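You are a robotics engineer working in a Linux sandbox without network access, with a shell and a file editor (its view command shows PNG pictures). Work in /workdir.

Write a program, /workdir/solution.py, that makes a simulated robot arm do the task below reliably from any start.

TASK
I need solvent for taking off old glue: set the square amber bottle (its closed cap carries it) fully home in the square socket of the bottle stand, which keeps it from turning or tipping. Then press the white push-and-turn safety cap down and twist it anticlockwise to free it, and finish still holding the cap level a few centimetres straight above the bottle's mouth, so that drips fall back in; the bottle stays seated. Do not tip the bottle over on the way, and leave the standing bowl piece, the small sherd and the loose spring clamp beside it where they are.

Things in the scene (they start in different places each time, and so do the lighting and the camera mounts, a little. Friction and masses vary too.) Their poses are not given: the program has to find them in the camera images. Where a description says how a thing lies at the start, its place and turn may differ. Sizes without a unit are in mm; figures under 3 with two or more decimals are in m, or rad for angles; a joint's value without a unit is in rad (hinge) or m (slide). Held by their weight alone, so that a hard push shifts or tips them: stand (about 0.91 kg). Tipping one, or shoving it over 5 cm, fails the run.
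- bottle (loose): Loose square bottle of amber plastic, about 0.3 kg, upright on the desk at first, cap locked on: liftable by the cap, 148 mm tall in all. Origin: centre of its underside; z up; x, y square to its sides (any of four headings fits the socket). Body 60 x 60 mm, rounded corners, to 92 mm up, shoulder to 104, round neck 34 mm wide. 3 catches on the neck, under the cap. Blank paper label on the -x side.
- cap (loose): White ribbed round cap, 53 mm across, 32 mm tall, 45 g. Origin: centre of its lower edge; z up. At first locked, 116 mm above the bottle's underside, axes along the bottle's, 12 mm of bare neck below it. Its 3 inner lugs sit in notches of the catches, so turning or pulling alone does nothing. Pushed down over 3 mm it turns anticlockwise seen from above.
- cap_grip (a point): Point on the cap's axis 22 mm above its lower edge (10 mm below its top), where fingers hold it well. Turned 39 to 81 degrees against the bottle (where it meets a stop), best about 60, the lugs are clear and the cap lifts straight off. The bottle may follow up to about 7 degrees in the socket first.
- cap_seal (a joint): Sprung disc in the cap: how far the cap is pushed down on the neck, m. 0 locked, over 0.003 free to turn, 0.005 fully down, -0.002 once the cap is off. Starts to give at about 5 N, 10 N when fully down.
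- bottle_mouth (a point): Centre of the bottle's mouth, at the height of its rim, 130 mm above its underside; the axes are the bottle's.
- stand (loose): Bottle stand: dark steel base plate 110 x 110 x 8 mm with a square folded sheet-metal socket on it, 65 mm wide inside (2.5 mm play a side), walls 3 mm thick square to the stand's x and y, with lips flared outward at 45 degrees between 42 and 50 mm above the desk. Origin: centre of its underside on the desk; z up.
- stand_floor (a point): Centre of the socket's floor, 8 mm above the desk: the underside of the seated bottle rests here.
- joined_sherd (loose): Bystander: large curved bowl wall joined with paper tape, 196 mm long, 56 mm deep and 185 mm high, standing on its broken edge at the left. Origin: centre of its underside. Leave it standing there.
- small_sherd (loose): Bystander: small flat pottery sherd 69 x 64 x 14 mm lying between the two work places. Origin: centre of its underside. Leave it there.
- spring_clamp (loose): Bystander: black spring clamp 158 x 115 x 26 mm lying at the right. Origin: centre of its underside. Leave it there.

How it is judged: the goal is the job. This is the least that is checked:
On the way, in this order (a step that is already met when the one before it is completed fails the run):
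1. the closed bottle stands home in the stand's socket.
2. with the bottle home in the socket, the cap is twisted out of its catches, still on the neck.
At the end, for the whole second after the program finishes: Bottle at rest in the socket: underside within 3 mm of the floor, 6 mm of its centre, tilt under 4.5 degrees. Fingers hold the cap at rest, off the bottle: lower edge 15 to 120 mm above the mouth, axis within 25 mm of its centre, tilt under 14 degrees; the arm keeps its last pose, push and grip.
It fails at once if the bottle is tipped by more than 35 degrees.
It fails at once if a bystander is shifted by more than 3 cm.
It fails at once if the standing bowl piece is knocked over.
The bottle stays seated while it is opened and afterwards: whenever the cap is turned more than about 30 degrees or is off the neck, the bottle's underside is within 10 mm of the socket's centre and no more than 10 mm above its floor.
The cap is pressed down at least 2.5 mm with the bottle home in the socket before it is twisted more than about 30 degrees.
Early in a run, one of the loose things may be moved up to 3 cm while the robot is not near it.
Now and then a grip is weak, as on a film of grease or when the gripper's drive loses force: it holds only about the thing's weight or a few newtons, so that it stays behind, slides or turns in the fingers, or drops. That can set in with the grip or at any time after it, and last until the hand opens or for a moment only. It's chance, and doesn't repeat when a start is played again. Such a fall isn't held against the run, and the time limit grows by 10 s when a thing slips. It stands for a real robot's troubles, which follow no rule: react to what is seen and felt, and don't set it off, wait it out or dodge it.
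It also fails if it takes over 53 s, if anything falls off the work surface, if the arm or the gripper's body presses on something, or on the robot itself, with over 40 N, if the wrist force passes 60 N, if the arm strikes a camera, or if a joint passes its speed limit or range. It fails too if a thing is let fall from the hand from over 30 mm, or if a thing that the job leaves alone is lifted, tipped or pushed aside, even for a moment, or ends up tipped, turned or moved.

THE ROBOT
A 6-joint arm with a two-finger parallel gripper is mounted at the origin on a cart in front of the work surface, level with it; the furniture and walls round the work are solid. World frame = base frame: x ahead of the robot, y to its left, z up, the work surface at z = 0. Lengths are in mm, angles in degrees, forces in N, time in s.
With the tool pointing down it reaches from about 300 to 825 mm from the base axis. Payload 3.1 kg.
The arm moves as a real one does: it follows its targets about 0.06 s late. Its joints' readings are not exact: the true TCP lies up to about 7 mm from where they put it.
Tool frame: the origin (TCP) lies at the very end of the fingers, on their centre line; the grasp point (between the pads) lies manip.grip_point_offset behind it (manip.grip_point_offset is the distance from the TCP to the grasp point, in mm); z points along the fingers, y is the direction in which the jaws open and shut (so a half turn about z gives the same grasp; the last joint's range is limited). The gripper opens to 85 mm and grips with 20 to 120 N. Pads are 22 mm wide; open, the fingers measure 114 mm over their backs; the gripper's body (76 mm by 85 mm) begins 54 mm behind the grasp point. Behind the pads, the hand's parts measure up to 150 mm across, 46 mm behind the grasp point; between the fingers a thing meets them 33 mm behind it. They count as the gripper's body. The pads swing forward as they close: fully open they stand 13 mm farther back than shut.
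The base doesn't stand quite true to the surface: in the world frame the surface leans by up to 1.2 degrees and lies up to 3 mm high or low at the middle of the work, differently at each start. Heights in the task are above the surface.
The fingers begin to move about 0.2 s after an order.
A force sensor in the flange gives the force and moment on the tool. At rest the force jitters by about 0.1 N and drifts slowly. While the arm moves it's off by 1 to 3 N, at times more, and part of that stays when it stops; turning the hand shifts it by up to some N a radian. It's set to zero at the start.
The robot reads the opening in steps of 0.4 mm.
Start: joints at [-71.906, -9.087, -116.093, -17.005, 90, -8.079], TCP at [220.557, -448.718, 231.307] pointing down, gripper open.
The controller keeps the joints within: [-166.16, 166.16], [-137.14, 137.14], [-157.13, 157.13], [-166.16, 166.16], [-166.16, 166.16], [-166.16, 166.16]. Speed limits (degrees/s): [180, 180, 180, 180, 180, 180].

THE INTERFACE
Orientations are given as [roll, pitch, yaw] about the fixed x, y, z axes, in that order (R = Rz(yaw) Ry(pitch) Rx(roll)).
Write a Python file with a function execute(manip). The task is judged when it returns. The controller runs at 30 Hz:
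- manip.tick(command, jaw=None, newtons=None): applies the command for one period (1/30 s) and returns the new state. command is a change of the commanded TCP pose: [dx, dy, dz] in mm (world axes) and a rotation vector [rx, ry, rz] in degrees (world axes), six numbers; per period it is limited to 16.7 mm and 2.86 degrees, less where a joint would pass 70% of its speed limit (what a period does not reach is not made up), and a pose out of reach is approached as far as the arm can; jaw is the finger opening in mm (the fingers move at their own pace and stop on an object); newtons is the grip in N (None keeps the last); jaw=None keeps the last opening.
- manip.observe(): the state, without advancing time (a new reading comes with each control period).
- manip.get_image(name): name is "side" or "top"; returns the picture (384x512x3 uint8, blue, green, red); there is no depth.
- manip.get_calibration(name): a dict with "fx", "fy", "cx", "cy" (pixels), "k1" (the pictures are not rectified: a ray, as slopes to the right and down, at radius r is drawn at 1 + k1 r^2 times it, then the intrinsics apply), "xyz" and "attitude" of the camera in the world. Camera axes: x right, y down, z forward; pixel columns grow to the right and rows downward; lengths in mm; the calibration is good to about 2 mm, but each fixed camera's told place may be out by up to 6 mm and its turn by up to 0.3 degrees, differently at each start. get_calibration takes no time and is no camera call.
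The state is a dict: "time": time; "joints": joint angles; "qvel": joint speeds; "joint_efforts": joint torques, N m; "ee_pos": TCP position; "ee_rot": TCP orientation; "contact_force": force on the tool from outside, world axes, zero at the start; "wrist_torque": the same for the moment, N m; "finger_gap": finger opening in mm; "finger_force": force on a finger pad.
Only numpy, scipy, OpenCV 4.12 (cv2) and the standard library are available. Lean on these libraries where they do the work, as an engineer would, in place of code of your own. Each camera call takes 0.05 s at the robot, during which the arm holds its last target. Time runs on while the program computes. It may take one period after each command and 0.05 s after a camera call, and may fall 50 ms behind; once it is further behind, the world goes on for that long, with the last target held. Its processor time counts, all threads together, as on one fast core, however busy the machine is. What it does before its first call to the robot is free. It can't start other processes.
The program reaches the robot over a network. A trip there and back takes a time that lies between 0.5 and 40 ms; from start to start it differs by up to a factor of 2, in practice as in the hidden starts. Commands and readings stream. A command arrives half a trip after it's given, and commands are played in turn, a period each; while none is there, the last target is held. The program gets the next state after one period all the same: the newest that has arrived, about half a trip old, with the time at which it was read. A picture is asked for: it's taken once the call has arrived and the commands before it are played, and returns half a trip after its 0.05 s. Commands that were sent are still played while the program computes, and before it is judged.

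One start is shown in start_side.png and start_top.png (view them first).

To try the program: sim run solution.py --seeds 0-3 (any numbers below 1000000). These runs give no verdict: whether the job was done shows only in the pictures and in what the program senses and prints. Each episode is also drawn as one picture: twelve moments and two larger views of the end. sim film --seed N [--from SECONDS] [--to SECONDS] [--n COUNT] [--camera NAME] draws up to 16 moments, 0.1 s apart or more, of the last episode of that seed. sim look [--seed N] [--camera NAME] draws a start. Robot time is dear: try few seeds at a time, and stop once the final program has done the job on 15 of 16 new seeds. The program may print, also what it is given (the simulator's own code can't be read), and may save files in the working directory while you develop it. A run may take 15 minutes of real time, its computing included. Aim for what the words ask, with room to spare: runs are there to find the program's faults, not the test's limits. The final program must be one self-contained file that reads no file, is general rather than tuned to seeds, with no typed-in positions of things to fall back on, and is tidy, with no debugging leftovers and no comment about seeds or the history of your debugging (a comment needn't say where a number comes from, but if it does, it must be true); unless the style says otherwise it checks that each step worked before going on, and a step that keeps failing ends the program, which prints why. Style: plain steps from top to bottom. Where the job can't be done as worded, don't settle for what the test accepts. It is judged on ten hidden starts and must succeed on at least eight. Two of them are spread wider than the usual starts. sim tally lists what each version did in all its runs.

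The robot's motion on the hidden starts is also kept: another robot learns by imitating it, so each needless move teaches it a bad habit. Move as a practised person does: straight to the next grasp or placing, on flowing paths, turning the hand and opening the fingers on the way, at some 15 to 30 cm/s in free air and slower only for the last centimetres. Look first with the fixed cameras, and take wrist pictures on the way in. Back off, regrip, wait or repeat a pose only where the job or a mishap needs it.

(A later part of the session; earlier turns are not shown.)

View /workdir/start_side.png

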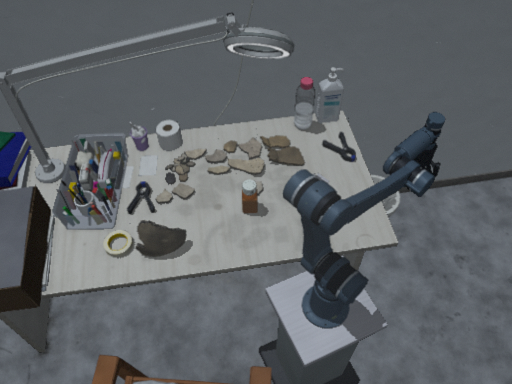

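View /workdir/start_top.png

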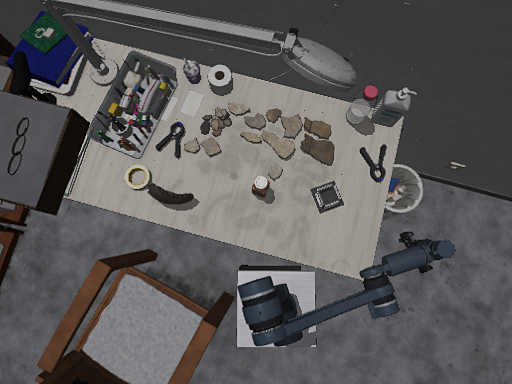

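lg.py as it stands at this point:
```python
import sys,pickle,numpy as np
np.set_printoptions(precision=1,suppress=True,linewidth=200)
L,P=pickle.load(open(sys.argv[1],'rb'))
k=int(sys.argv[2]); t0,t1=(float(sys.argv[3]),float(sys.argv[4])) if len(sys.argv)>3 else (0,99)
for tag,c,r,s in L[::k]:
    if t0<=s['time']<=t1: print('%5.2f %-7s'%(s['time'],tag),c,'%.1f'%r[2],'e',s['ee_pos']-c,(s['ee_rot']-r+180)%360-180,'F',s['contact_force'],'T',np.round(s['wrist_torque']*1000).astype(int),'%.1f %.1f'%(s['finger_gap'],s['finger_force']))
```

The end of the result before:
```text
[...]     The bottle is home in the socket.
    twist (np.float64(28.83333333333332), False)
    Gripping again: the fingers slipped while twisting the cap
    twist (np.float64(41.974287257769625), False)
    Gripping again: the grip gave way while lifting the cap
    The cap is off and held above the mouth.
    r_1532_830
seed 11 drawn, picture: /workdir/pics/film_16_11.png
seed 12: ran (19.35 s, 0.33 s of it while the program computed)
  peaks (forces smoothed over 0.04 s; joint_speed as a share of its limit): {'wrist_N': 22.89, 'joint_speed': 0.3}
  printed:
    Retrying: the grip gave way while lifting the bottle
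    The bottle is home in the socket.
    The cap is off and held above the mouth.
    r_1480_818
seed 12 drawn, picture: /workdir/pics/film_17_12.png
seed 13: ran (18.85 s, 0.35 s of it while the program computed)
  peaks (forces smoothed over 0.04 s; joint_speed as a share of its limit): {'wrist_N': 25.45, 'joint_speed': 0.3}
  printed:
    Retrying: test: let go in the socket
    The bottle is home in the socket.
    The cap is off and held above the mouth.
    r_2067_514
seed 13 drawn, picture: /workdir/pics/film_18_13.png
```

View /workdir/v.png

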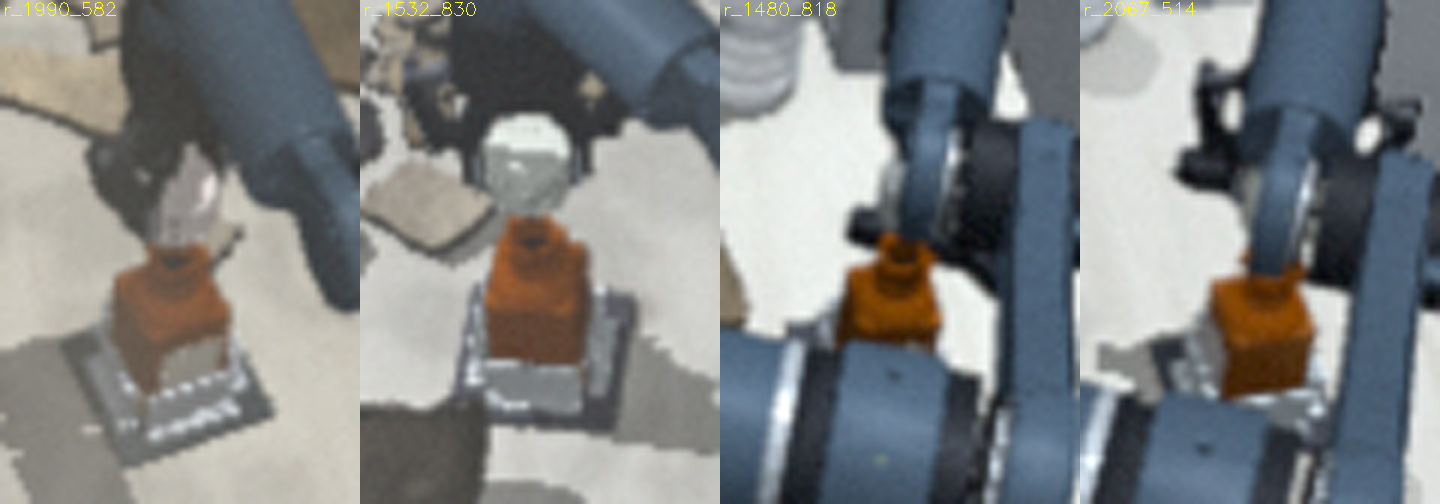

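```bash
cd /workdir; python3 lg.py data/r_1990_582.pkl 3 7 28 | cut -c1-170; python3 - <<'E'
import pickle
for f in ('r_1532_830','r_1480_818'):
    L,P=pickle.load(open('data/%s.pkl'%f,'rb'))
    i=[k for k,l in enumerate(L) if l[3]['finger_force']>30][0]
    for l in L[i-1:i+26]: print(f,l[0],'%.2f z %.1f %.1f gap %.1f ff %.1f fz %.1f'%(l[3]['time'],l[1][2],l[3]['ee_pos'][2],l[3]['finger_gap'],l[3]['finger_force'],l[3]['contact_force'][2]))
E
```

```text
 7.09 0       [445.9  38.4 120.1] -43.7 e [4.8 0.1 5.6] [ 0.6 -0.7 -0.7] F [-2.5 -1.9 19. ] T [-148  444   11] 51.3 65.8
 7.19 0       [445.7  38.3 120.1] -39.7 e [5.1 0.3 5.6] [ 0.6 -0.7 -2.2] F [ 0.3 -1.5 18.3] T [-2 23  6] 51.3 65.8
 7.29 0       [445.7  38.3 120.1] -34.2 e [5.1 0.3 5.6] [ 0.5 -0.8 -2.8] F [-0.1 -2.6 19.8] T [63 65 30] 51.3 65.8
 7.39 0       [445.7  38.3 120.1] -28.7 e [5.1 0.4 5.6] [ 0.5 -0.8 -2.8] F [ 0.2 -1.5 19.6] T [72 34 24] 51.3 65.8
 7.49 0       [445.7  38.3 120.1] -23.2 e [5.1 0.6 5.6] [ 0.4 -0.8 -2.9] F [-0.  -2.3 20.3] T [106 -10  44] 51.3 65.8
 7.59 0       [445.7  38.3 120.1] -17.8 e [5.2 0.9 5.6] [ 0.4 -0.8 -2.8] F [-0.2 -2.  19.5] T [ 98 -32  12] 51.3 65.8
 7.69 0       [445.7  38.3 120.1] -13.7 e [5.2 1.2 5.6] [ 0.4 -0.9 -2.1] F [ 1.5 -4.2 19.7] T [123   7  74] 51.3 65.8
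 7.79 0       [445.7  38.3 120.1] -11.4 e [5.2 1.4 5.6] [ 0.4 -0.9 -1.2] F [ 0.9 -3.2 19.1] T [125  -2  58] 51.3 65.8
 7.89 0       [445.7  38.3 120.9] -10.8 e [5.2 1.5 4.7] [ 0.4 -0.9 -0.3] F [ 0.1 -3.8 19.1] T [120  -2  57] 51.3 65.8
 7.99 0       [445.8  38.3 123.4] -10.8 e [4.3 1.7 2.4] [ 0.5 -0.8 -0.1] F [ 2.8 -4.3 13.4] T [ 104 -422   71] 51.3 65.2
 8.09 0       [446.   38.4 125.9] -10.8 e [ 2.3  1.9 -0. ] [ 0.5 -0.5 -0.1] F [ 3.3 -3.  11.8] T [  52 -516   52] 51.3 65.0
 8.19 0       [446.4  38.4 128.4] -10.8 e [ 0.8  1.5 -2. ] [ 0.4 -0.2 -0.2] F [ 2.7 -2.7  9.1] T [  40 -441   51] 51.3 64.8
 8.29 0       [446.7  38.4 130.9] -10.8 e [ 0.3  1.5 -2.8] [ 0.4 -0.1 -0.2] F [ 2.8 -3.   5.9] T [  95 -394   59] 51.3 64.3
 8.39 0       [447.   38.5 133.4] -10.8 e [-1.2  1.5 -4.7] [ 0.4  0.2 -0.2] F [ 3.  -2.3  1.3] T [ 181 -564   92] 51.3 63.9
 8.49 0       [447.4  38.6 135.9] -10.8 e [-2.3  1.5 -5.7] [ 0.4  0.5 -0.1] F [ 2.  -2.  -3.5] T [ 258 -347   96] 51.3 63.5
 8.59 0       [447.6  38.7 138.4] -10.8 e [-2.1  1.6 -5. ] [ 0.3  0.4 -0. ] F [ 1.  -2.5 -2.2] T [ 218 -253   94] 51.3 63.5
 8.69 0       [447.7  38.7 139.2] -10.8 e [-1.   2.5 -2. ] [0.2 0.2 0.2] F [ 0.2 -2.3 -2.4] T [ 223 -168   64] 51.3 63.5
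 8.79 0       [447.7  38.7 139.2] -10.8 e [-0.9  2.3 -1.3] [0.1 0.1 0.2] F [-0.  -3.  -4.2] T [ 241 -168   81] 51.3 63.5
 8.89 0       [447.7  38.7 139.2] -10.8 e [-0.7  2.4 -0.9] [0.1 0.1 0.2] F [-0.5 -2.8 -3.7] T [ 252 -124   60] 51.3 63.5
 8.99 0       [447.7  38.7 136.7] -10.8 e [-0.6  2.2  1.8] [0.  0.1 0.2] F [ 0.  -2.4 -3.1] T [ 299 -111   66] 51.3 63.5
 9.09 0       [447.7  38.7 131.7] -10.8 e [2.2 1.4 7.1] [ 0.1 -0.4  0.2] F [ 0.7 -2.9 -2.2] T [309 -50 108] 51.3 63.5
 9.19 0       [447.7  38.7 126.7] -10.8 e [2.4 0.8 6.8] [ 0.1 -0.4  0.1] F [ 0.8 -1.9 -3.5] T [288 -63 108] 51.3 63.6
 9.29 0       [447.7  38.7 123.4] -10.8 e [ 2.2 -1.2  5. ] [-0.2 -0.5  0. ] F [-0.7 -3.3  3.4] T [127 195 110] 51.3 64.3
 9.39 85      [447.7  38.7 123.1] -10.8 e [ 2.7 -1.7  4.1] [-0.2 -0.5 -0.1] F [-0.6 -3.4  7.2] T [135 284 109] 51.3 64.6
 9.49 85      [447.7  38.7 123.1] -10.8 e [ 2.9 -1.7  4.2] [-0.2 -0.6 -0.1] F [-0.7 -3.2  7.5] T [156 259  89] 51.3 64.6
 9.59 85      [447.7  38.7 123.1] -10.8 e [ 1.8 -1.5  2.6] [-0.2 -0.4 -0.1] F [ 0.2 -2.7 -1.4] T [ 89  27 102] 59.6 0.0
 9.69 85      [447.7  38.7 123.1] -10.8 e [ 1.2 -1.5  1.6] [-0.2 -0.3 -0.1] F [ 0.  -2.5 -0.1] T [42 22 74] 73.6 0.0
 9.79 85      [447.7  38.7 125.7] -11.8 e [ 0.9 -1.4 -1.3] [-0.2 -0.2  0.9] F [ 0.6 -2.8  1.1] T [ 62 -33  78] 84.8 0.0
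 9.89 85      [447.7  38.7 128. ] -15.8 e [-1.5 -0.9 -4.4] [-0.2  0.3  2.3] F [-0.2 -2.4 -0.1] T [51 16 67] 84.8 0.0
 9.99 85      [447.7  38.7 128.1] -21.8 e [-2.2 -0.9 -4.5] [-0.2  0.4  3.1] F [-0.8 -2.6 -0.7] T [59 -9 84] 84.8 0.0
10.09 85      [447.7  38.7 128.1] -27.8 e [-2.2 -0.9 -4.5] [-0.3  0.3  3.2] F [-1.3 -2.9 -0.3] T [45 -9 57] 84.8 0.0
10.19 85      [447.7  38.7 128.1] -33.8 e [-2.2 -0.9 -4.5] [-0.3  0.3  3.2] F [-0.2 -2.1  0.3] T [47 12 66] 84.8 0.0
10.29 0       [447.7  38.7 128.1] -39.2 e [-2.2 -0.9 -4.5] [-0.3  0.3  2.7] F [-0.5 -1.3  0.9] T [27 14 34] 84.8 0.0
10.39 0       [447.7  38.7 128.1] -42.6 e [-2.2 -0.9 -4.5] [-0.4  0.2  1.8] F [ 0.5 -0.8  0.3] T [10  0 23] 84.8 0.0
10.49 0       [447.7  38.7 128.1] -44.4 e [-2.2 -0.9 -4.5] [-0.4  0.2  1. ] F [ 0.2 -1.4 -0.4] T [  8 -17  25] 81.6 0.0
10.59 0       [447.7  38.7 128.1] -44.6 e [-2.5 -0.7 -4.6] [-0.4  0.3  0.2] F [-0.4 -1.  -0.9] T [ 35 -17  41] 68.2 0.0
10.69 0       [447.7  38.7 128.1] -44.6 e [-1.9  0.2 -3.5] [-0.1  0.3  0. ] F [-1.7 -0.   0.2] T [ 75 143  39] 53.8 6.9
10.79 0       [447.7  38.7 128.1] -44.6 e [-1.5  0.2 -2.6] [-0.1  0.3  0. ] F [ 0.2 -1.3 -1.5] T [82 12 39] 51.6 62.2
10.89 0       [447.7  38.7 123.6] -44.6 e [-1.1  0.1  2.2] [-0.1  0.2  0. ] F [-3.9 -0.1  3.8] T [-33 510  51] 51.6 62.8
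10.99 0       [447.1  38.6 121.2] -44.6 e [ 2.7 -1.3  5.5] [ 0.  -0.5  0. ] F [-3.4 -0.9  5.2] T [-64 642  86] 51.6 62.7
11.09 0       [446.   38.4 119.3] -44.6 e [ 3.5 -0.8  6. ] [ 0.2 -0.6  0. ] F [-3.6 -0.5  6.5] T [-20 496  39] 51.6 62.8
11.19 0       [445.2  38.4 117.6] -44.6 e [ 3.9 -0.4  6.4] [ 0.3 -0.6  0.1] F [-1.9 -0.1  7.2] T [ 70 367  45] 51.6 62.8
11.29 0       [444.8  38.5 116. ] -44.6 e [ 4.2 -0.4  7. ] [ 0.4 -0.7  0.1] F [-1.4 -0.6  8.3] T [ 49 179  51] 51.6 62.8
11.39 0       [444.8  38.5 114.4] -44.6 e [ 4.3 -0.3  7.3] [ 0.4 -0.7  0. ] F [-1.9  0.   9.3] T [ 55 272  21] 51.6 62.8
11.49 0       [444.3  38.5 113. ] -44.6 e [ 5.4 -0.5  8.3] [ 0.5 -0.9  0.1] F [-3.3 -0.6 15.2] T [ -1 679  96] 51.6 63.1
11.59 0       [443.5  38.5 112.5] -43.6 e [ 6.3 -0.6  8.6] [ 0.6 -1.  -0.9] F [-4.  -0.3 19.8] T [ 32 815  51] 51.6 63.5
11.69 0       [442.8  38.5 112.5] -40.6 e [ 7.  -0.6  8.5] [ 0.5 -1.  -1.6] F [-2.7 -0.6 21.4] T [-100  402   33] 51.6 63.5
11.79 0       [442.5  38.4 112.5] -37.6 e [ 7.  -0.6  8.5] [ 0.5 -1.1 -1.7] F [-0.8 -0.4 20.6] T [-204  130   16] 51.6 63.4
11.89 0       [442.4  38.2 112.5] -34.6 e [ 7.  -0.5  8.4] [ 0.4 -1.1 -1.7] F [-1.7 -1.5 21. ] T [-320  130    1] 51.6 63.4
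11.99 0       [442.4  37.9 112.5] -31.6 e [ 7.  -0.2  8.4] [ 0.4 -1.1 -1.6] F [-0.1 -2.3 20.4] T [-346  123   30] 51.6 63.4
12.09 0       [442.3  37.7 112.5] -28.6 e [ 6.9 -0.   8.4] [ 0.3 -1.1 -1.6] F [-0.4 -1.5 21.2] T [-194  116   41] 51.6 63.4
12.19 0       [442.2  37.5 112.5] -25.6 e [ 6.9 -0.1  8.4] [ 0.3 -1.1 -1.6] F [-0.1 -2.6 20.7] T [-211   40   46] 51.6 63.4
12.29 0       [442.2  37.4 112.5] -22.6 e [ 6.9 -0.1  8.3] [ 0.2 -1.2 -1.6] F [-0.5 -3.5 19.6] T [-235    7   69] 51.6 63.4
12.39 0       [442.2  37.2 112.5] -19.6 e [ 6.9 -0.1  8.3] [ 0.1 -1.2 -1.6] F [-0.3 -2.4 21.1] T [-240   82   55] 51.6 63.4
12.49 0       [442.2  37.1 112.5] -16.6 e [ 6.9 -0.2  8.3] [ 0.1 -1.2 -1.6] F [-0.6 -2.7 20.1] T [-249  -12   51] 51.6 63.4
12.59 0       [442.2  36.9 112.5] -13.6 e [ 6.8 -0.2  8.2] [-0.  -1.2 -1.6] F [-0.3 -2.9 20.1] T [-339   34   54] 51.6 63.4
12.69 0       [442.2  36.6 112.5] -10.6 e [ 6.8 -0.2  8.2] [-0.1 -1.2 -1.6] F [ 1.  -3.3 19. ] T [-326    5   69] 51.6 63.4
12.79 0       [442.2  36.4 112.5] -7.6 e [ 6.8 -0.2  8.2] [-0.1 -1.1 -1.6] F [ 1.2 -3.2 20.1] T [-308   21   71] 51.6 63.4
12.89 0       [442.2  36.1 112.5] -4.6 e [ 6.8 -0.2  8.1] [-0.2 -1.1 -1.6] F [ 0.5 -3.1 20.1] T [-260   -8   58] 51.6 63.4
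12.99 0       [442.2  36.  112.5] -1.6 e [ 6.8 -0.2  8.1] [-0.2 -1.1 -1.6] F [ 0.6 -3.2 19.7] T [-183  -20   57] 51.6 63.4
13.09 0       [442.3  35.8 112.5] 1.4 e [ 6.7 -0.2  8.1] [-0.3 -1.1 -1.6] F [ 0.8 -2.5 19. ] T [-225 -154   18] 51.6 63.4
13.19 0       [442.3  35.7 112.5] 4.4 e [ 6.6 -0.1  8.1] [-0.3 -1.1 -1.7] F [-2.5 -2.5 21.4] T [-47 470 -48] 51.6 63.7
13.29 0       [442.   35.7 112.5] 7.4 e [ 6.8 -0.2  7.9] [-0.4 -1.  -1.7] F [ 0.7 -3.1 18.1] T [-149 -154   33] 51.6 63.2
13.39 0       [442.   35.6 112.5] 10.4 e [ 6.5 -0.2  7.9] [-0.5 -1.  -1.7] F [-0.6 -3.5 19. ] T [-224   44   -7] 51.6 63.2
13.49 0       [442.   35.4 112.5] 13.4 e [ 6.6 -0.3  7.8] [-0.5 -1.  -1.8] F [-0.6 -3.8 20.9] T [-397  238  -41] 51.6 63.3
13.59 0       [441.8  35.1 112.5] 16.4 e [6.7 0.  7.9] [-0.5 -1.  -1.7] F [-0.1 -3.3 19. ] T [  9  25 -93] 51.6 63.1
13.69 0       [441.8  35.  112.5] 19.4 e [ 6.5 -0.2  7.8] [-0.6 -0.9 -1.7] F [ 1.2 -2.9 17.5] T [-135 -310 -101] 51.6 63.0
13.79 0       [442.1  34.9 112.5] 21.1 e [ 6.3 -0.2  7.8] [-0.6 -0.9 -1. ] F [ 2.2 -4.  17. ] T [-145 -404  -68] 51.6 63.0
13.89 0       [442.4  34.8 114.2] 21.3 e [ 5.9 -0.2  6.1] [-0.7 -0.9 -0.3] F [ 3.7 -3.2 15.2] T [ -56 -517  -52] 51.6 62.8
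13.99 0       [443.   34.7 116.7] 21.3 e [ 4.1 -0.1  3.7] [-0.6 -0.7 -0.2] F [ 6.  -4.2 12.2] T [ -229 -1068    97] 51.6 62.5
14.09 0       [443.8  34.5 119.2] 21.3 e [2.2 0.1 1.3] [-0.4 -0.4 -0.2] F [ 5.4 -3.8  6.6] T [-202 -897   96] 51.6 61.9
14.19 0       [444.5  34.4 121.7] 21.3 e [ 0.4  0.2 -1. ] [-0.3 -0.1 -0.2] F [ 4.6 -4.2  1.5] T [-192 -748   93] 51.6 61.6
14.29 0       [445.   34.2 124.2] 21.3 e [-1.2  0.4 -3.1] [-0.1  0.2 -0.1] F [ 3.2 -3.4 -2.8] T [ -98 -574   50] 51.6 62.2
14.39 0       [445.4  34.2 126.7] 21.3 e [-1.9  0.4 -4. ] [ 0.1  0.3 -0.1] F [ 1.7 -3.5 -4. ] T [  26 -180   76] 51.6 62.6
14.49 0       [445.5  34.2 129.2] 21.3 e [-1.2  0.3 -3.1] [ 0.1  0.2 -0. ] F [ 2.1 -4.3 -3.9] T [ 81 -87 109] 51.6 62.7
14.59 0       [445.5  34.2 131.7] 21.3 e [-0.8  0.1 -2.4] [ 0.   0.1 -0. ] F [ 2.4 -3.9 -3.9] T [ 90 -27 117] 51.6 62.7
14.69 0       [445.5  34.2 134.2] 21.3 e [-0.5  0.1 -1.9] [ 0.   0.1 -0. ] F [ 1.6 -2.8 -3.7] T [61 12 91] 51.6 62.8
14.79 0       [445.5  34.2 135.9] 21.3 e [-0.3  0.  -0.8] [ 0.  0. -0.] F [ 0.8 -2.7 -4.5] T [86 54 85] 51.6 62.8
14.89 0       [445.5  34.2 135.9] 21.3 e [-0.   0.   0.1] [-0. -0. -0.] F [ 2.1 -3.7 -4. ] T [104  40 107] 51.6 62.8
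14.99 0       [445.5  34.2 135.9] 21.3 e [-0.1  0.   0. ] [-0.  0. -0.] F [ 1.9 -3.3 -3.8] T [93 29 96] 51.6 62.8
15.09 0       [445.5  34.2 135. ] 21.3 e [-0.1  0.   0.9] [-0.  0. -0.] F [ 2.4 -3.3 -3.7] T [113  33 115] 51.6 62.8
15.19 0       [445.5  34.2 130. ] 21.3 e [1.4 0.1 5.9] [-0.1 -0.2  0. ] F [ 0.7 -2.7 -3.3] T [154 283  84] 51.6 63.0
15.29 0       [445.5  34.2 125.1] 21.3 e [2.5 0.5 6.9] [-0.  -0.4  0. ] F [ 0.7 -2.6 -3.1] T [109 396 105] 51.6 63.0
15.39 0       [445.5  34.2 123.1] 21.3 e [1.2 0.6 3. ] [ 0.1 -0.2  0. ] F [ 1.2 -3.8 -3.9] T [111 217 102] 51.6 62.9
15.49 85      [445.5  34.2 123.1] 21.3 e [1.  0.6 1.6] [ 0.1 -0.2  0. ] F [ 1.5 -3.7 -3.7] T [105 183  93] 51.6 62.9
15.59 85      [445.5  34.2 123.1] 21.3 e [0.7 0.6 1.1] [ 0.1 -0.2  0. ] F [ 1.5 -4.  -3.3] T [ 82 136 133] 51.6 62.8
15.69 85      [445.5  34.2 123.1] 21.3 e [1.2 0.9 1.6] [ 0.1 -0.3  0. ] F [ 1.9 -3.5 -0.5] T [125  13  95] 64.6 0.0
15.79 85      [445.5  34.2 123.1] 21.3 e [1.2 0.5 1.6] [ 0.  -0.3  0. ] F [ 2.4 -4.  -0.4] T [113  25 128] 78.3 0.0
15.89 85      [445.5  34.2 126.9] 19.3 e [ 0.8  0.3 -2.3] [ 0.  -0.2  1.4] F [ 2.3 -4.4 -0.5] T [ 91 -34 101] 84.8 0.0
15.99 85      [445.5  34.2 128.1] 14.3 e [-1.   0.3 -3.6] [0.1 0.1 2.9] F [ 1.1 -4.3  1.7] T [ 43  40 103] 84.8 0.0
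16.09 85      [445.5  34.2 128.1] 8.3 e [-1.4  0.2 -3.8] [0.1 0.2 3.2] F [ 2.  -4.4  0.3] T [ 70  39 111] 84.8 0.0
16.19 85      [445.5  34.2 128.1] 2.3 e [-1.4  0.2 -3.8] [0.1 0.2 3.2] F [ 1.7 -4.3 -0.1] T [ 73  16 111] 84.8 0.0
16.29 85      [445.5  34.2 128.1] -3.7 e [-1.4  0.2 -3.8] [0.1 0.2 3.2] F [ 1.8 -2.8 -0.5] T [ 51  34 123] 84.8 0.0
16.39 85      [445.5  34.2 128.1] -9.7 e [-1.4  0.2 -3.8] [0.1 0.3 3.2] F [ 1.1 -2.5  0.2] T [ 52  19 111] 84.8 0.0
16.49 85      [445.5  34.2 128.1] -15.7 e [-1.4  0.2 -3.8] [0.  0.3 3.2] F [ 0.9 -2.5 -0. ] T [48 16 76] 84.8 0.0
16.59 85      [445.5  34.2 128.1] -21.7 e [-1.4  0.2 -3.8] [0.  0.3 3.2] F [ 0.7 -2.7  0.6] T [67  8 91] 84.8 0.0
16.69 85      [445.5  34.2 128.1] -27.7 e [-1.4  0.2 -3.8] [-0.   0.3  3.2] F [ 0.1 -1.5  1.5] T [27 16 64] 84.8 0.0
16.79 85      [445.5  34.2 128.1] -33.7 e [-1.4  0.2 -3.8] [-0.   0.3  3.2] F [ 0.5 -1.4  0.7] T [42 25 89] 84.8 0.0
16.89 0       [445.5  34.2 128.1] -39.1 e [-1.4  0.2 -3.8] [-0.1  0.3  2.8] F [-0.1 -1.7 -0.1] T [ 22 -18  58] 84.8 0.0
16.99 0       [445.5  34.2 128.1] -42.6 e [-1.4  0.2 -3.8] [-0.1  0.3  1.9] F [ 0.  -2.5 -0.2] T [50 11 81] 84.8 0.0
17.09 0       [445.5  34.2 128.1] -44.3 e [-1.4  0.2 -3.8] [-0.1  0.2  1. ] F [-0.1 -1.2 -0.1] T [ 29 -26  56] 81.6 0.0
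17.19 0       [445.5  34.2 128.1] -44.6 e [-1.9  0.2 -4. ] [-0.2  0.3  0.2] F [-0.7 -1.4 -0. ] T [44 -4 52] 68.2 0.0
17.29 0       [445.5  34.2 128.1] -44.6 e [-1.8  0.7 -3.4] [-0.   0.4  0.1] F [-0.7  0.1 -0.2] T [ 124 -160   45] 53.8 0.3
17.39 0       [445.5  34.2 128.1] -44.6 e [-1.6  0.  -2.7] [-0.1  0.3  0.1] F [-0.8 -1.8 -2.5] T [53 17 55] 51.3 62.9
17.49 0       [445.5  34.2 123.6] -44.6 e [-1.3  0.1  1.9] [-0.1  0.2  0. ] F [-1.4 -1.7 -3.9] T [  5 150  54] 51.3 62.8
17.59 0       [445.4  34.2 118.1] -44.6 e [ 2.6 -0.5  7.3] [ 0.3 -0.4  0.3] F [-5.  -1.3  5.5] T [  63 1020   86] 51.3 63.6
17.69 0       [444.1  34.3 116. ] -44.6 e [ 6.3 -1.   9.1] [ 0.6 -0.9  0.3] F [-6.  -0.7 19.7] T [  74 1316   64] 51.3 65.2
17.79 0       [442.8  34.4 116. ] -42.6 e [ 7.7 -1.1  9.1] [ 0.7 -1.  -1.2] F [-0.9 -0.3 21.6] T [107 482 -25] 51.3 65.4
17.89 0       [442.5  34.4 116. ] -39.6 e [ 7.5 -0.9  9. ] [ 0.7 -1.  -1.9] F [-2.4 -1.3 22.4] T [107 748 -97] 51.3 65.5
17.99 0       [441.6  34.5 116.1] -36.6 e [ 7.9 -0.6  8.9] [ 0.8 -1.  -1.9] F [-2.5 -1.  23.2] T [ 139  890 -167] 51.3 65.5
18.09 0       [440.9  34.9 116.3] -33.6 e [ 7.8 -0.5  8.8] [ 0.8 -1.  -1.9] F [-0.2  2.8 18.8] T [ 879  196 -112] 51.3 65.1
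18.19 0       [440.7  35.7 116.3] -30.6 e [ 7.6 -1.5  8.7] [ 0.7 -1.1 -2. ] F [ 0.6  0.1 18.7] T [396 226 -74] 51.3 65.1
18.29 0       [440.5  36.1 116.3] -27.6 e [ 7.7 -1.9  8.7] [ 0.6 -1.1 -2.1] F [ 0.6  1.  18.6] T [ 357  186 -124] 51.3 65.0
18.39 0       [440.4  36.4 116.3] -24.6 e [ 7.7 -2.2  8.6] [ 0.6 -1.2 -2.1] F [ 1.1  0.4 18.7] T [ 198  205 -155] 51.3 65.0
18.49 0       [440.3  36.5 116.3] -21.6 e [ 7.7 -2.4  8.6] [ 0.5 -1.2 -2.1] F [ 0.6 -1.6 17.7] T [  86  198 -152] 51.3 65.0
18.59 0       [440.2  36.5 116.3] -18.6 e [ 7.7 -2.4  8.6] [ 0.4 -1.2 -2.2] F [ 0.2 -1.3 17.2] T [  37  201 -166] 51.3 65.0
18.69 0       [440.2  36.5 116.3] -15.6 e [ 7.7 -2.5  8.6] [ 0.3 -1.2 -2.1] F [ 0.8 -1.7 18. ] T [  -5  196 -140] 51.3 65.0
18.79 0       [440.1  36.5 116.3] -12.6 e [ 7.7 -2.4  8.6] [ 0.3 -1.2 -2.2] F [ 0.5 -1.9 17.6] T [  27  184 -127] 51.3 65.0
18.89 0       [440.1  36.5 116.3] -9.6 e [ 7.7 -2.4  8.7] [ 0.2 -1.3 -2.1] F [ 0.1 -1.  18.3] T [ 129  137 -133] 51.3 65.0
18.99 0       [440.   36.5 116.3] -6.6 e [ 7.8 -2.4  8.7] [ 0.2 -1.3 -2.1] F [ 1.1 -1.2 18.2] T [256 231 -50] 51.3 65.1
19.09 0       [439.9  36.7 116.3] -3.6 e [ 7.9 -2.4  8.8] [ 0.1 -1.3 -2.1] F [ 2.2 -1.5 18.2] T [209  80  12] 51.3 65.0
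19.19 0       [439.8  36.9 116.3] -0.6 e [ 7.9 -2.3  8.9] [ 0.  -1.3 -2.1] F [ 0.8 -2.1 18.4] T [223  35  48] 51.3 65.1
19.29 0       [439.8  37.  116.3] 2.4 e [ 7.9 -2.4  9. ] [-0.  -1.3 -2.1] F [ 0.6 -1.6 20. ] T [264 246  46] 51.3 65.1
19.39 0       [439.7  37.2 116.3] 5.4 e [ 8.  -2.4  9. ] [-0.1 -1.3 -2.1] F [ 2.  -3.6 18. ] T [282 126  93] 51.3 65.0
19.49 0       [439.6  37.4 116.3] 8.4 e [ 8.1 -2.4  9. ] [-0.2 -1.3 -2.1] F [ 2.  -3.4 18.7] T [274 157 101] 51.3 65.0
19.59 0       [439.5  37.5 116.3] 11.4 e [ 8.  -2.4  9. ] [-0.2 -1.3 -2.1] F [ 1.7 -2.4 18.6] T [255  88  89] 51.3 65.1
19.69 0       [439.5  37.7 116.3] 14.4 e [ 8.  -2.4  9. ] [-0.3 -1.3 -2.1] F [ 2.5 -2.9 19.1] T [268 134 108] 51.3 65.1
19.79 0       [439.4  37.9 116.3] 17.4 e [ 8.  -2.4  9. ] [-0.4 -1.3 -2.1] F [ 1.2 -3.2 19. ] T [270 127  69] 51.3 65.1
19.89 0       [439.3  38.  116.3] 20.1 e [ 8.  -2.4  9. ] [-0.4 -1.3 -1.9] F [ 2.  -3.8 19. ] T [270 138  82] 51.3 65.1
19.99 0       [439.3  38.2 116.3] 21.3 e [ 8.  -2.5  9.1] [-0.5 -1.3 -1.1] F [ 2.2 -4.8 18.7] T [203 109  93] 51.3 65.1
20.09 0       [439.3  38.3 118.8] 21.3 e [ 7.3 -2.5  6.7] [-0.5 -1.2 -0.6] F [ 5.3 -3.8 13.1] T [ 121 -419   98] 51.3 64.7
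20.19 0       [439.6  38.3 121.3] 21.3 e [ 5.2 -2.5  4.4] [-0.4 -0.9 -0.6] F [ 5.9 -5.1 12.9] T [  27 -454  129] 51.3 64.5
20.29 0       [439.8  38.3 123.8] 21.3 e [ 3.3 -2.7  2.1] [-0.2 -0.6 -0.6] F [ 4.3 -4.5  9.5] T [   5 -275  100] 51.3 64.1
20.39 0       [440.   38.4 126.3] 21.3 e [ 2.6 -2.7  1.1] [-0.2 -0.5 -0.6] F [ 4.3 -4.7  7.7] T [  22 -319   85] 51.3 64.0
20.49 0       [440.2  38.4 128.8] 21.3 e [ 1.2 -2.4 -0.8] [-0.1 -0.3 -0.6] F [ 4.8 -4.6  2.8] T [ -14 -400   89] 51.3 63.4
20.59 0       [440.5  38.4 131.3] 21.3 e [-0.6 -2.2 -2.8] [ 0.   0.1 -0.5] F [ 3.6 -4.5 -2.7] T [ -17 -449   84] 51.3 62.8
20.69 0       [440.8  38.4 133.8] 21.3 e [-1.4 -1.4 -3.7] [ 0.1  0.2 -0.3] F [ 2.6 -4.4 -3.6] T [  68 -140  100] 51.3 62.9
20.79 0       [440.8  38.4 136.3] 21.3 e [-0.9 -0.8 -2.9] [ 0.1  0.2 -0.2] F [ 2.2 -4.6 -4.2] T [118 -13 113] 51.3 62.9
20.89 0       [440.8  38.4 137.1] 21.3 e [-0.3 -0.3 -0.8] [ 0.   0.1 -0.1] F [ 1.9 -4.8 -3.1] T [125  43 137] 51.3 62.9
20.99 0       [440.8  38.4 137.1] 21.3 e [-0.4 -0.1 -0.5] [ 0.   0.1 -0. ] F [ 1.9 -4.4 -3.4] T [93 69 97] 51.3 62.9
21.09 0       [440.8  38.4 137.1] 21.3 e [-0.4 -0.  -0.5] [ 0.   0.1 -0. ] F [ 1.7 -4.2 -3.4] T [106  37 117] 51.3 62.9
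21.19 0       [440.8  38.4 134.6] 21.3 e [-0.4  0.   2.1] [ 0.   0.1 -0. ] F [ 1.9 -4.3 -3.3] T [103  31 129] 51.3 62.9
21.29 0       [440.8  38.4 129.6] 21.3 e [2.4 0.3 7.2] [-0.2 -0.4  0. ] F [ 1.9 -4.  -2. ] T [175 310  98] 51.3 63.0
21.39 0       [440.8  38.4 124.8] 21.3 e [2.1 0.5 6.2] [-0.1 -0.3  0.1] F [ 0.7 -4.  -3.6] T [ 76 267  89] 51.3 63.0
21.49 85      [440.8  38.4 123.3] 21.3 e [2.4 0.3 4.2] [-0.2 -0.4  0. ] F [ 2.3 -4.4  3.2] T [ 69 220 130] 51.3 63.5
21.59 85      [440.8  38.4 123.3] 21.3 e [ 2.6 -0.3  3.9] [-0.3 -0.4  0. ] F [ 0.8 -4.2  7.4] T [ 64 345 132] 51.3 63.9
21.69 85      [440.8  38.4 123.3] 21.3 e [2.2 0.  3.2] [-0.2 -0.4  0. ] F [ 2.  -2.6 -0.9] T [105  30  98] 54.9 0.0
21.79 85      [440.8  38.4 123.3] 21.3 e [1.1 0.2 1.6] [-0.1 -0.2  0. ] F [ 2.1 -4.3 -0.1] T [ 97  42 118] 69.0 0.0
21.89 85      [440.8  38.4 124.2] 21.0 e [0.7 0.2 0.1] [-0.1 -0.1  0.4] F [ 2.  -4.5 -0.1] T [ 90  70 128] 82.3 0.0
21.99 85      [440.8  38.4 127.7] 18.0 e [-1.1  0.4 -4.1] [0.  0.2 2. ] F [ 0.9 -4.3 -0.7] T [ 91  62 107] 84.8 0.0
22.09 85      [440.8  38.4 128.1] 12.3 e [-2.1  0.5 -4.3] [0.1 0.4 3.2] F [ 1.4 -3.7  0.7] T [ 64  61 126] 84.8 0.0
22.19 85      [440.8  38.4 128.1] 6.3 e [-2.2  0.5 -4.4] [0.1 0.4 3.3] F [ 2.2 -3.6 -0.2] T [ 87  16 126] 84.8 0.0
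22.29 85      [440.8  38.4 128.1] 0.3 e [-2.2  0.5 -4.4] [0.  0.4 3.3] F [ 2.1 -3.8  0.9] T [ 64  20 100] 84.8 0.0
22.39 85      [440.8  38.4 128.1] -5.7 e [-2.2  0.5 -4.4] [-0.   0.4  3.3] F [ 0.9 -2.2  0.3] T [42 31 87] 84.8 0.0
22.49 85      [440.8  38.4 128.1] -11.7 e [-2.2  0.5 -4.4] [-0.1  0.4  3.3] F [ 0.9 -3.2  0.3] T [59 23 88] 84.8 0.0
22.59 85      [440.8  38.4 128.1] -17.7 e [-2.2  0.5 -4.4] [-0.1  0.4  3.3] F [-0.  -2.2 -0.9] T [64  4 85] 84.8 0.0
22.69 85      [440.8  38.4 128.1] -23.7 e [-2.2  0.5 -4.4] [-0.2  0.4  3.3] F [ 0.5 -3.3 -1. ] T [ 61 -12  66] 84.8 0.0
22.79 85      [440.8  38.4 128.1] -29.7 e [-2.2  0.5 -4.4] [-0.2  0.4  3.3] F [ 0.3 -2.   0.2] T [ 50 -13  72] 84.8 0.0
22.89 85      [440.8  38.4 128.1] -35.7 e [-2.2  0.5 -4.4] [-0.2  0.3  3.3] F [-0.2 -2.3  0.4] T [36 14 69] 84.8 0.0
22.99 0       [440.8  38.4 128.1] -40.4 e [-2.2  0.5 -4.4] [-0.3  0.3  2.6] F [ 0.3 -1.1  0.5] T [12 -2 46] 84.8 0.0
23.09 0       [440.8  38.4 128.1] -43.4 e [-2.2  0.5 -4.4] [-0.3  0.3  1.7] F [ 0.8 -1.6  1.1] T [33 15 35] 84.8 0.0
23.19 0       [440.8  38.4 128.1] -44.6 e [-2.2  0.5 -4.4] [-0.3  0.3  0.8] F [ 0.2 -1.5 -0.1] T [41  0 41] 77.3 0.0
23.29 0       [440.8  38.4 128.1] -44.6 e [-2.5  0.5 -4.4] [-0.3  0.3  0.2] F [-0.1 -1.7 -0.4] T [ 30 -41  48] 63.5 0.0
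23.39 0       [440.8  38.4 128.1] -44.6 e [-1.6  0.3 -2.7] [-0.2  0.2  0.2] F [-0.6 -1.2 -1.8] T [ 65 -70  34] 51.3 62.8
23.49 0       [440.8  38.4 127.2] -44.6 e [-1.9  0.4 -2. ] [-0.3  0.2  0.1] F [-0.6 -1.5 -3.3] T [ 49 -15  58] 51.3 62.8
23.59 0       [440.8  38.4 121.7] -44.6 e [-0.4  0.2  3.6] [-0.1 -0.   0.1] F [-1.9 -0.5 -1.7] T [ 73 554 -10] 51.3 63.0
23.69 0       [440.   38.5 116.6] -44.6 e [3.9 0.3 7.9] [ 0.4 -0.5  0.1] F [-1.4  0.   7.7] T [  0 409  22] 51.3 64.1
23.79 0       [439.6  38.5 114.9] -44.6 e [5.  0.2 7.9] [ 0.6 -0.7  0.1] F [-2.4 -0.9 11.5] T [  4 536  34] 51.3 64.4
23.89 0       [438.8  38.5 114. ] -44.2 e [6.3 0.  8.7] [ 0.7 -0.9 -0.2] F [-5.9 -0.5 19.4] T [  78 1112   50] 51.3 65.2
23.99 0       [437.8  38.5 114. ] -41.6 e [7.3 0.1 8.6] [ 0.8 -0.9 -1.6] F [-1.9 -0.3 21.5] T [ 76 372   0] 51.3 65.5
24.09 0       [437.6  38.6 114. ] -38.6 e [7.3 0.  8.7] [ 0.7 -1.  -1.7] F [ 0.7 -1.6 20.5] T [-27  37  31] 51.3 65.3
24.19 0       [437.6  38.6 114. ] -35.6 e [ 7.2 -0.   8.6] [ 0.7 -1.  -1.7] F [-0.1 -1.  19.9] T [-28 112  14] 51.3 65.4
24.29 0       [437.6  38.6 114. ] -32.6 e [ 7.2 -0.1  8.6] [ 0.6 -1.1 -1.7] F [ 0.9 -2.8 20.6] T [  3 135  64] 51.3 65.4
24.39 0       [437.6  38.6 114. ] -29.6 e [ 7.2 -0.1  8.6] [ 0.5 -1.1 -1.7] F [-0.6 -2.1 21.3] T [-12 173  29] 51.3 65.3
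24.49 0       [437.6  38.6 114. ] -26.6 e [ 7.2 -0.1  8.6] [ 0.5 -1.1 -1.7] F [-0.4 -2.7 21. ] T [ 14 162  43] 51.3 65.3
24.59 0       [437.6  38.6 114. ] -23.6 e [ 7.2 -0.1  8.6] [ 0.4 -1.1 -1.7] F [-0.4 -2.4 20.8] T [ 45 150  55] 51.3 65.3
24.69 0       [437.5  38.6 114. ] -20.6 e [ 7.3 -0.1  8.6] [ 0.3 -1.2 -1.7] F [-0.1 -2.2 21.5] T [ 72 212  46] 51.3 65.3
24.79 0       [437.4  38.6 114. ] -17.6 e [ 7.3 -0.1  8.6] [ 0.3 -1.2 -1.7] F [-0.4 -2.2 21.3] T [113 229  21] 51.3 65.3
24.89 0       [437.3  38.7 114. ] -14.6 e [ 7.4 -0.2  8.6] [ 0.2 -1.2 -1.7] F [ 0.4 -3.  20.9] T [117  81  81] 51.3 65.4
24.99 0       [437.3  38.7 114. ] -11.6 e [ 7.3 -0.2  8.6] [ 0.2 -1.2 -1.7] F [ 0.6 -3.4 21. ] T [71 17 60] 51.3 65.3
25.09 0       [437.3  38.7 114. ] -8.6 e [ 7.3 -0.2  8.6] [ 0.1 -1.2 -1.7] F [ 0.4 -3.1 19.9] T [105  33  51] 51.3 65.3
25.19 0       [437.3  38.7 114. ] -5.6 e [ 7.3 -0.2  8.6] [ 0.  -1.2 -1.7] F [-0.2 -3.9 19.4] T [141  58  48] 51.3 65.3
25.29 0       [437.3  38.7 114. ] -2.6 e [ 7.3 -0.2  8.6] [-0.  -1.2 -1.7] F [ 0.7 -3.7 20.5] T [139 218  90] 51.3 65.4
25.39 0       [437.2  38.7 114. ] 0.4 e [ 7.3 -0.3  8.6] [-0.1 -1.2 -1.7] F [-0.3 -4.1 21. ] T [ 38 244  55] 51.3 65.4
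25.49 0       [437.1  38.8 114. ] 3.4 e [ 7.3 -0.4  8.7] [-0.1 -1.2 -1.7] F [ 0.2 -4.2 22. ] T [ 79 173  29] 51.3 65.4
25.59 0       [437.   38.8 114. ] 6.4 e [ 7.3 -0.4  8.7] [-0.2 -1.2 -1.7] F [ 0.9 -4.7 21.1] T [103 227  98] 51.3 65.4
25.69 0       [436.9  38.8 114. ] 9.4 e [ 7.4 -0.5  8.7] [-0.3 -1.2 -1.7] F [-0.4 -4.1 21. ] T [ 93 194  38] 51.3 65.4
25.79 0       [436.9  38.9 114. ] 12.4 e [ 7.4 -0.6  8.7] [-0.3 -1.2 -1.8] F [ 0.7 -5.  21.6] T [ 69 142   8] 51.3 65.4
25.89 0       [436.8  38.9 114. ] 15.4 e [ 7.4 -1.   8.7] [-0.4 -1.2 -1.9] F [-0.5 -4.3 22.7] T [126 600 -89] 51.3 65.5
25.99 0       [436.3  39.  114.1] 18.4 e [ 7.7 -1.5  8.6] [-0.5 -1.2 -1.9] F [ 1.3 -4.2 21.4] T [ 98 434 -86] 51.3 65.4
26.09 0       [435.8  39.1 114.2] 20.7 e [ 7.7 -2.3  8.6] [-0.5 -1.1 -1.5] F [-0.1 -4.  21.1] T [169 528 -75] 51.3 65.4
26.19 0       [435.4  39.2 115. ] 21.3 e [ 7.8 -2.9  7.8] [-0.6 -1.1 -0.8] F [ 1.1 -4.7 20.2] T [182 481 -47] 51.3 65.3
26.29 0       [435.2  39.3 117.5] 21.3 e [ 6.6 -3.4  5.6] [-0.5 -1.  -0.6] F [ 3.9 -4.4 10.9] T [  96 -173   97] 51.3 64.3
26.39 0       [435.4  39.3 120. ] 21.3 e [ 4.6 -3.4  3.3] [-0.4 -0.7 -0.6] F [ 4.5 -5.   9. ] T [  54 -254  102] 51.3 64.2
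26.49 0       [435.6  39.4 122.5] 21.3 e [ 3.  -3.2  1.5] [-0.2 -0.6 -0.7] F [ 5.5 -4.5  8. ] T [  84 -601   54] 51.3 64.1
26.59 0       [436.1  39.4 125. ] 21.3 e [ 2.4 -3.3  0.7] [-0.1 -0.5 -0.7] F [ 5.6 -4.6  6. ] T [  84 -592   23] 51.3 63.9
26.69 0       [436.5  39.5 127.5] 21.3 e [ 1.8 -3.3 -0.2] [-0.1 -0.4 -0.7] F [ 4.9 -4.3  4.3] T [ 139 -475   37] 51.3 63.7
26.79 0       [436.8  39.5 130. ] 21.3 e [ 1.1 -3.4 -1. ] [-0.  -0.2 -0.7] F [ 5.  -3.8  2.8] T [ 103 -479   54] 51.3 63.6
26.89 0       [437.1  39.6 132.5] 21.3 e [ 0.2 -3.3 -1.8] [ 0.  -0.1 -0.6] F [ 4.2 -4.9  1.2] T [  47 -400   47] 51.3 63.4
26.99 0       [437.3  39.6 135. ] 21.3 e [-1.1 -3.7 -3.1] [-0.2  0.3 -0.4] F [ 2.2 -3.9 -1.4] T [  46 -119   62] 51.3 63.2
27.09 0       [437.4  39.6 137.5] 21.3 e [-0.8 -2.6 -2.7] [-0.2  0.3 -0.3] F [ 2.4 -5.2 -1.2] T [ 17 -79  66] 51.3 63.2
27.19 0       [437.4  39.6 145.3] 21.3 e [-1.1 -1.5 -6.3] [-0.1  0.3 -0.1] F [ 2.9 -3.6 -0.9] T [ -5 -75 118] 51.3 63.2
27.29 0       [437.4  39.6 157.3] 21.3 e [-0.8 -0.9 -7.2] [-0.1  0.2 -0.1] F [ 2.6 -2.7  0.5] T [67 28 94] 51.3 63.2
27.39 0       [437.4  39.6 169.3] 21.3 e [-0.4 -0.8 -6.6] [-0.1  0.1 -0.1] F [ 1.6 -3.7 -2. ] T [97 24 94] 51.3 63.2
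27.49 0       [437.4  39.6 180.1] 21.3 e [-0.3 -0.7 -5.5] [-0.1  0.1 -0. ] F [ 3.  -3.8  0.1] T [101  62 146] 51.3 63.2
27.59 0       [437.4  39.6 186.2] 21.3 e [ 0.  -0.7 -2.5] [-0.2  0.  -0. ] F [ 1.4 -3.9  0.2] T [85 36 91] 51.3 63.2
27.69 0       [437.4  39.6 187.8] 21.3 e [-0.  -0.4 -0.3] [-0.1  0.  -0. ] F [ 2.  -4.4  0.1] T [ 81  54 133] 51.3 63.2
27.79 0       [437.4  39.6 187.8] 21.3 e [-0.3 -0.3 -0.4] [-0.   0.1 -0. ] F [ 2.2 -4.  -0.6] T [ 76  60 137] 51.3 63.2
r_1532_830 0 2.88 z 117.1 117.4 gap 53.8 ff 1.1 fz 2.5
r_1532_830 0 2.91 z 117.1 117.8 gap 51.3 ff 63.8 fz 5.0
r_1532_830 0 2.94 z 117.1 117.7 gap 51.3 ff 63.9 fz 4.7
r_1532_830 0 2.98 z 117.1 117.8 gap 51.3 ff 63.8 fz 3.9
r_1532_830 0 3.06 z 118.0 117.8 gap 51.3 ff 63.8 fz 2.9
r_1532_830 0 3.09 z 119.7 117.8 gap 51.3 ff 63.8 fz 2.5
r_1532_830 0 3.12 z 122.4 117.8 gap 51.6 ff 50.0 fz 0.5
r_1532_830 0 3.16 z 126.0 117.4 gap 52.3 ff 14.8 fz -0.4
r_1532_830 0 3.19 z 130.4 118.2 gap 52.7 ff 7.8 fz -2.3
r_1532_830 0 3.23 z 134.0 121.2 gap 51.6 ff 42.6 fz -6.0
r_1532_830 0 3.26 z 136.6 124.8 gap 50.9 ff 66.3 fz -4.7
r_1532_830 0 3.29 z 138.4 128.3 gap 50.9 ff 66.3 fz -2.9
r_1532_830 0 3.33 z 139.3 131.1 gap 50.9 ff 66.3 fz -3.1
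r_1532_830 0 3.36 z 139.3 133.0 gap 50.9 ff 66.3 fz -3.3
r_1532_830 0 3.39 z 138.4 134.1 gap 50.9 ff 66.3 fz -3.1
r_1532_830 0 3.42 z 136.7 134.3 gap 50.9 ff 66.3 fz -2.6
r_1532_830 0 3.46 z 135.1 133.8 gap 50.9 ff 66.4 fz -4.2
r_1532_830 0 3.49 z 133.4 133.7 gap 50.9 ff 66.3 fz -3.8
r_1532_830 0 3.52 z 131.7 134.1 gap 50.9 ff 66.3 fz -2.4
r_1532_830 0 3.56 z 130.1 134.5 gap 50.9 ff 66.3 fz -1.3
r_1532_830 0 3.59 z 128.4 133.8 gap 50.9 ff 66.4 fz -1.4
r_1532_830 0 3.62 z 126.7 131.9 gap 50.9 ff 66.4 fz -2.5
r_1532_830 0 3.66 z 125.1 129.6 gap 50.9 ff 66.4 fz -2.5
r_1532_830 0 3.69 z 123.4 127.5 gap 50.9 ff 66.4 fz -2.9
r_1532_830 0 3.73 z 121.7 125.5 gap 50.9 ff 66.4 fz -3.3
r_1532_830 0 3.76 z 120.1 123.7 gap 50.9 ff 66.4 fz -3.1
r_1532_830 0 3.79 z 118.4 121.9 gap 50.9 ff 66.4 fz -3.5
r_1480_818 0 4.58 z 117.2 117.6 gap 53.8 ff 0.0 fz -0.3
r_1480_818 0 4.61 z 117.2 118.0 gap 51.3 ff 62.8 fz 3.9
r_1480_818 0 4.64 z 117.2 118.0 gap 51.3 ff 63.3 fz 2.8
r_1480_818 0 4.67 z 117.2 118.1 gap 51.3 ff 63.0 fz 0.3
r_1480_818 0 4.77 z 118.1 118.1 gap 51.3 ff 63.2 fz 2.3
r_1480_818 0 4.80 z 119.9 118.1 gap 51.3 ff 63.1 fz 1.8
r_1480_818 0 4.83 z 122.6 118.1 gap 51.3 ff 63.1 fz 2.1
r_1480_818 0 4.87 z 126.1 118.0 gap 52.0 ff 25.4 fz 0.1
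r_1480_818 0 4.90 z 130.6 118.4 gap 52.7 ff 8.4 fz -3.5
r_1480_818 0 4.93 z 135.9 120.9 gap 53.1 ff 2.7 fz -2.8
r_1480_818 0 4.97 z 140.3 125.5 gap 53.1 ff 1.5 fz -1.3
r_1480_818 0 5.00 z 143.9 131.1 gap 53.1 ff 0.9 fz -0.1
r_1480_818 0 5.03 z 146.6 136.1 gap 53.1 ff 0.4 fz 0.8
r_1480_818 0 5.07 z 148.3 139.9 gap 52.7 ff 0.0 fz 0.3
r_1480_818 0 5.10 z 149.2 142.3 gap 48.7 ff 0.0 fz -0.5
r_1480_818 0 5.13 z 149.2 144.0 gap 43.7 ff 0.0 fz -0.5
r_1480_818 85 5.17 z 149.2 145.0 gap 38.6 ff 0.0 fz -0.1
r_1480_818 85 5.20 z 149.2 145.4 gap 33.2 ff 0.0 fz -0.4
r_1480_818 85 5.23 z 149.2 145.5 gap 28.2 ff 0.0 fz -0.7
r_1480_818 85 5.27 z 149.2 145.7 gap 22.7 ff 0.0 fz -0.6
r_1480_818 85 5.30 z 149.2 146.1 gap 17.3 ff 0.0 fz -0.9
r_1480_818 85 5.33 z 149.2 146.5 gap 11.9 ff 0.0 fz -1.3
r_1480_818 85 5.37 z 149.2 147.0 gap 15.5 ff 0.0 fz -1.1
r_1480_818 85 5.40 z 149.2 147.3 gap 20.2 ff 0.0 fz -0.6
r_1480_818 85 5.43 z 149.2 147.6 gap 25.3 ff 0.0 fz -0.6
r_1480_818 85 5.47 z 149.2 147.9 gap 30.3 ff 0.0 fz -0.6
r_1480_818 85 5.50 z 149.2 148.1 gap 35.4 ff 0.0 fz -0.9
```

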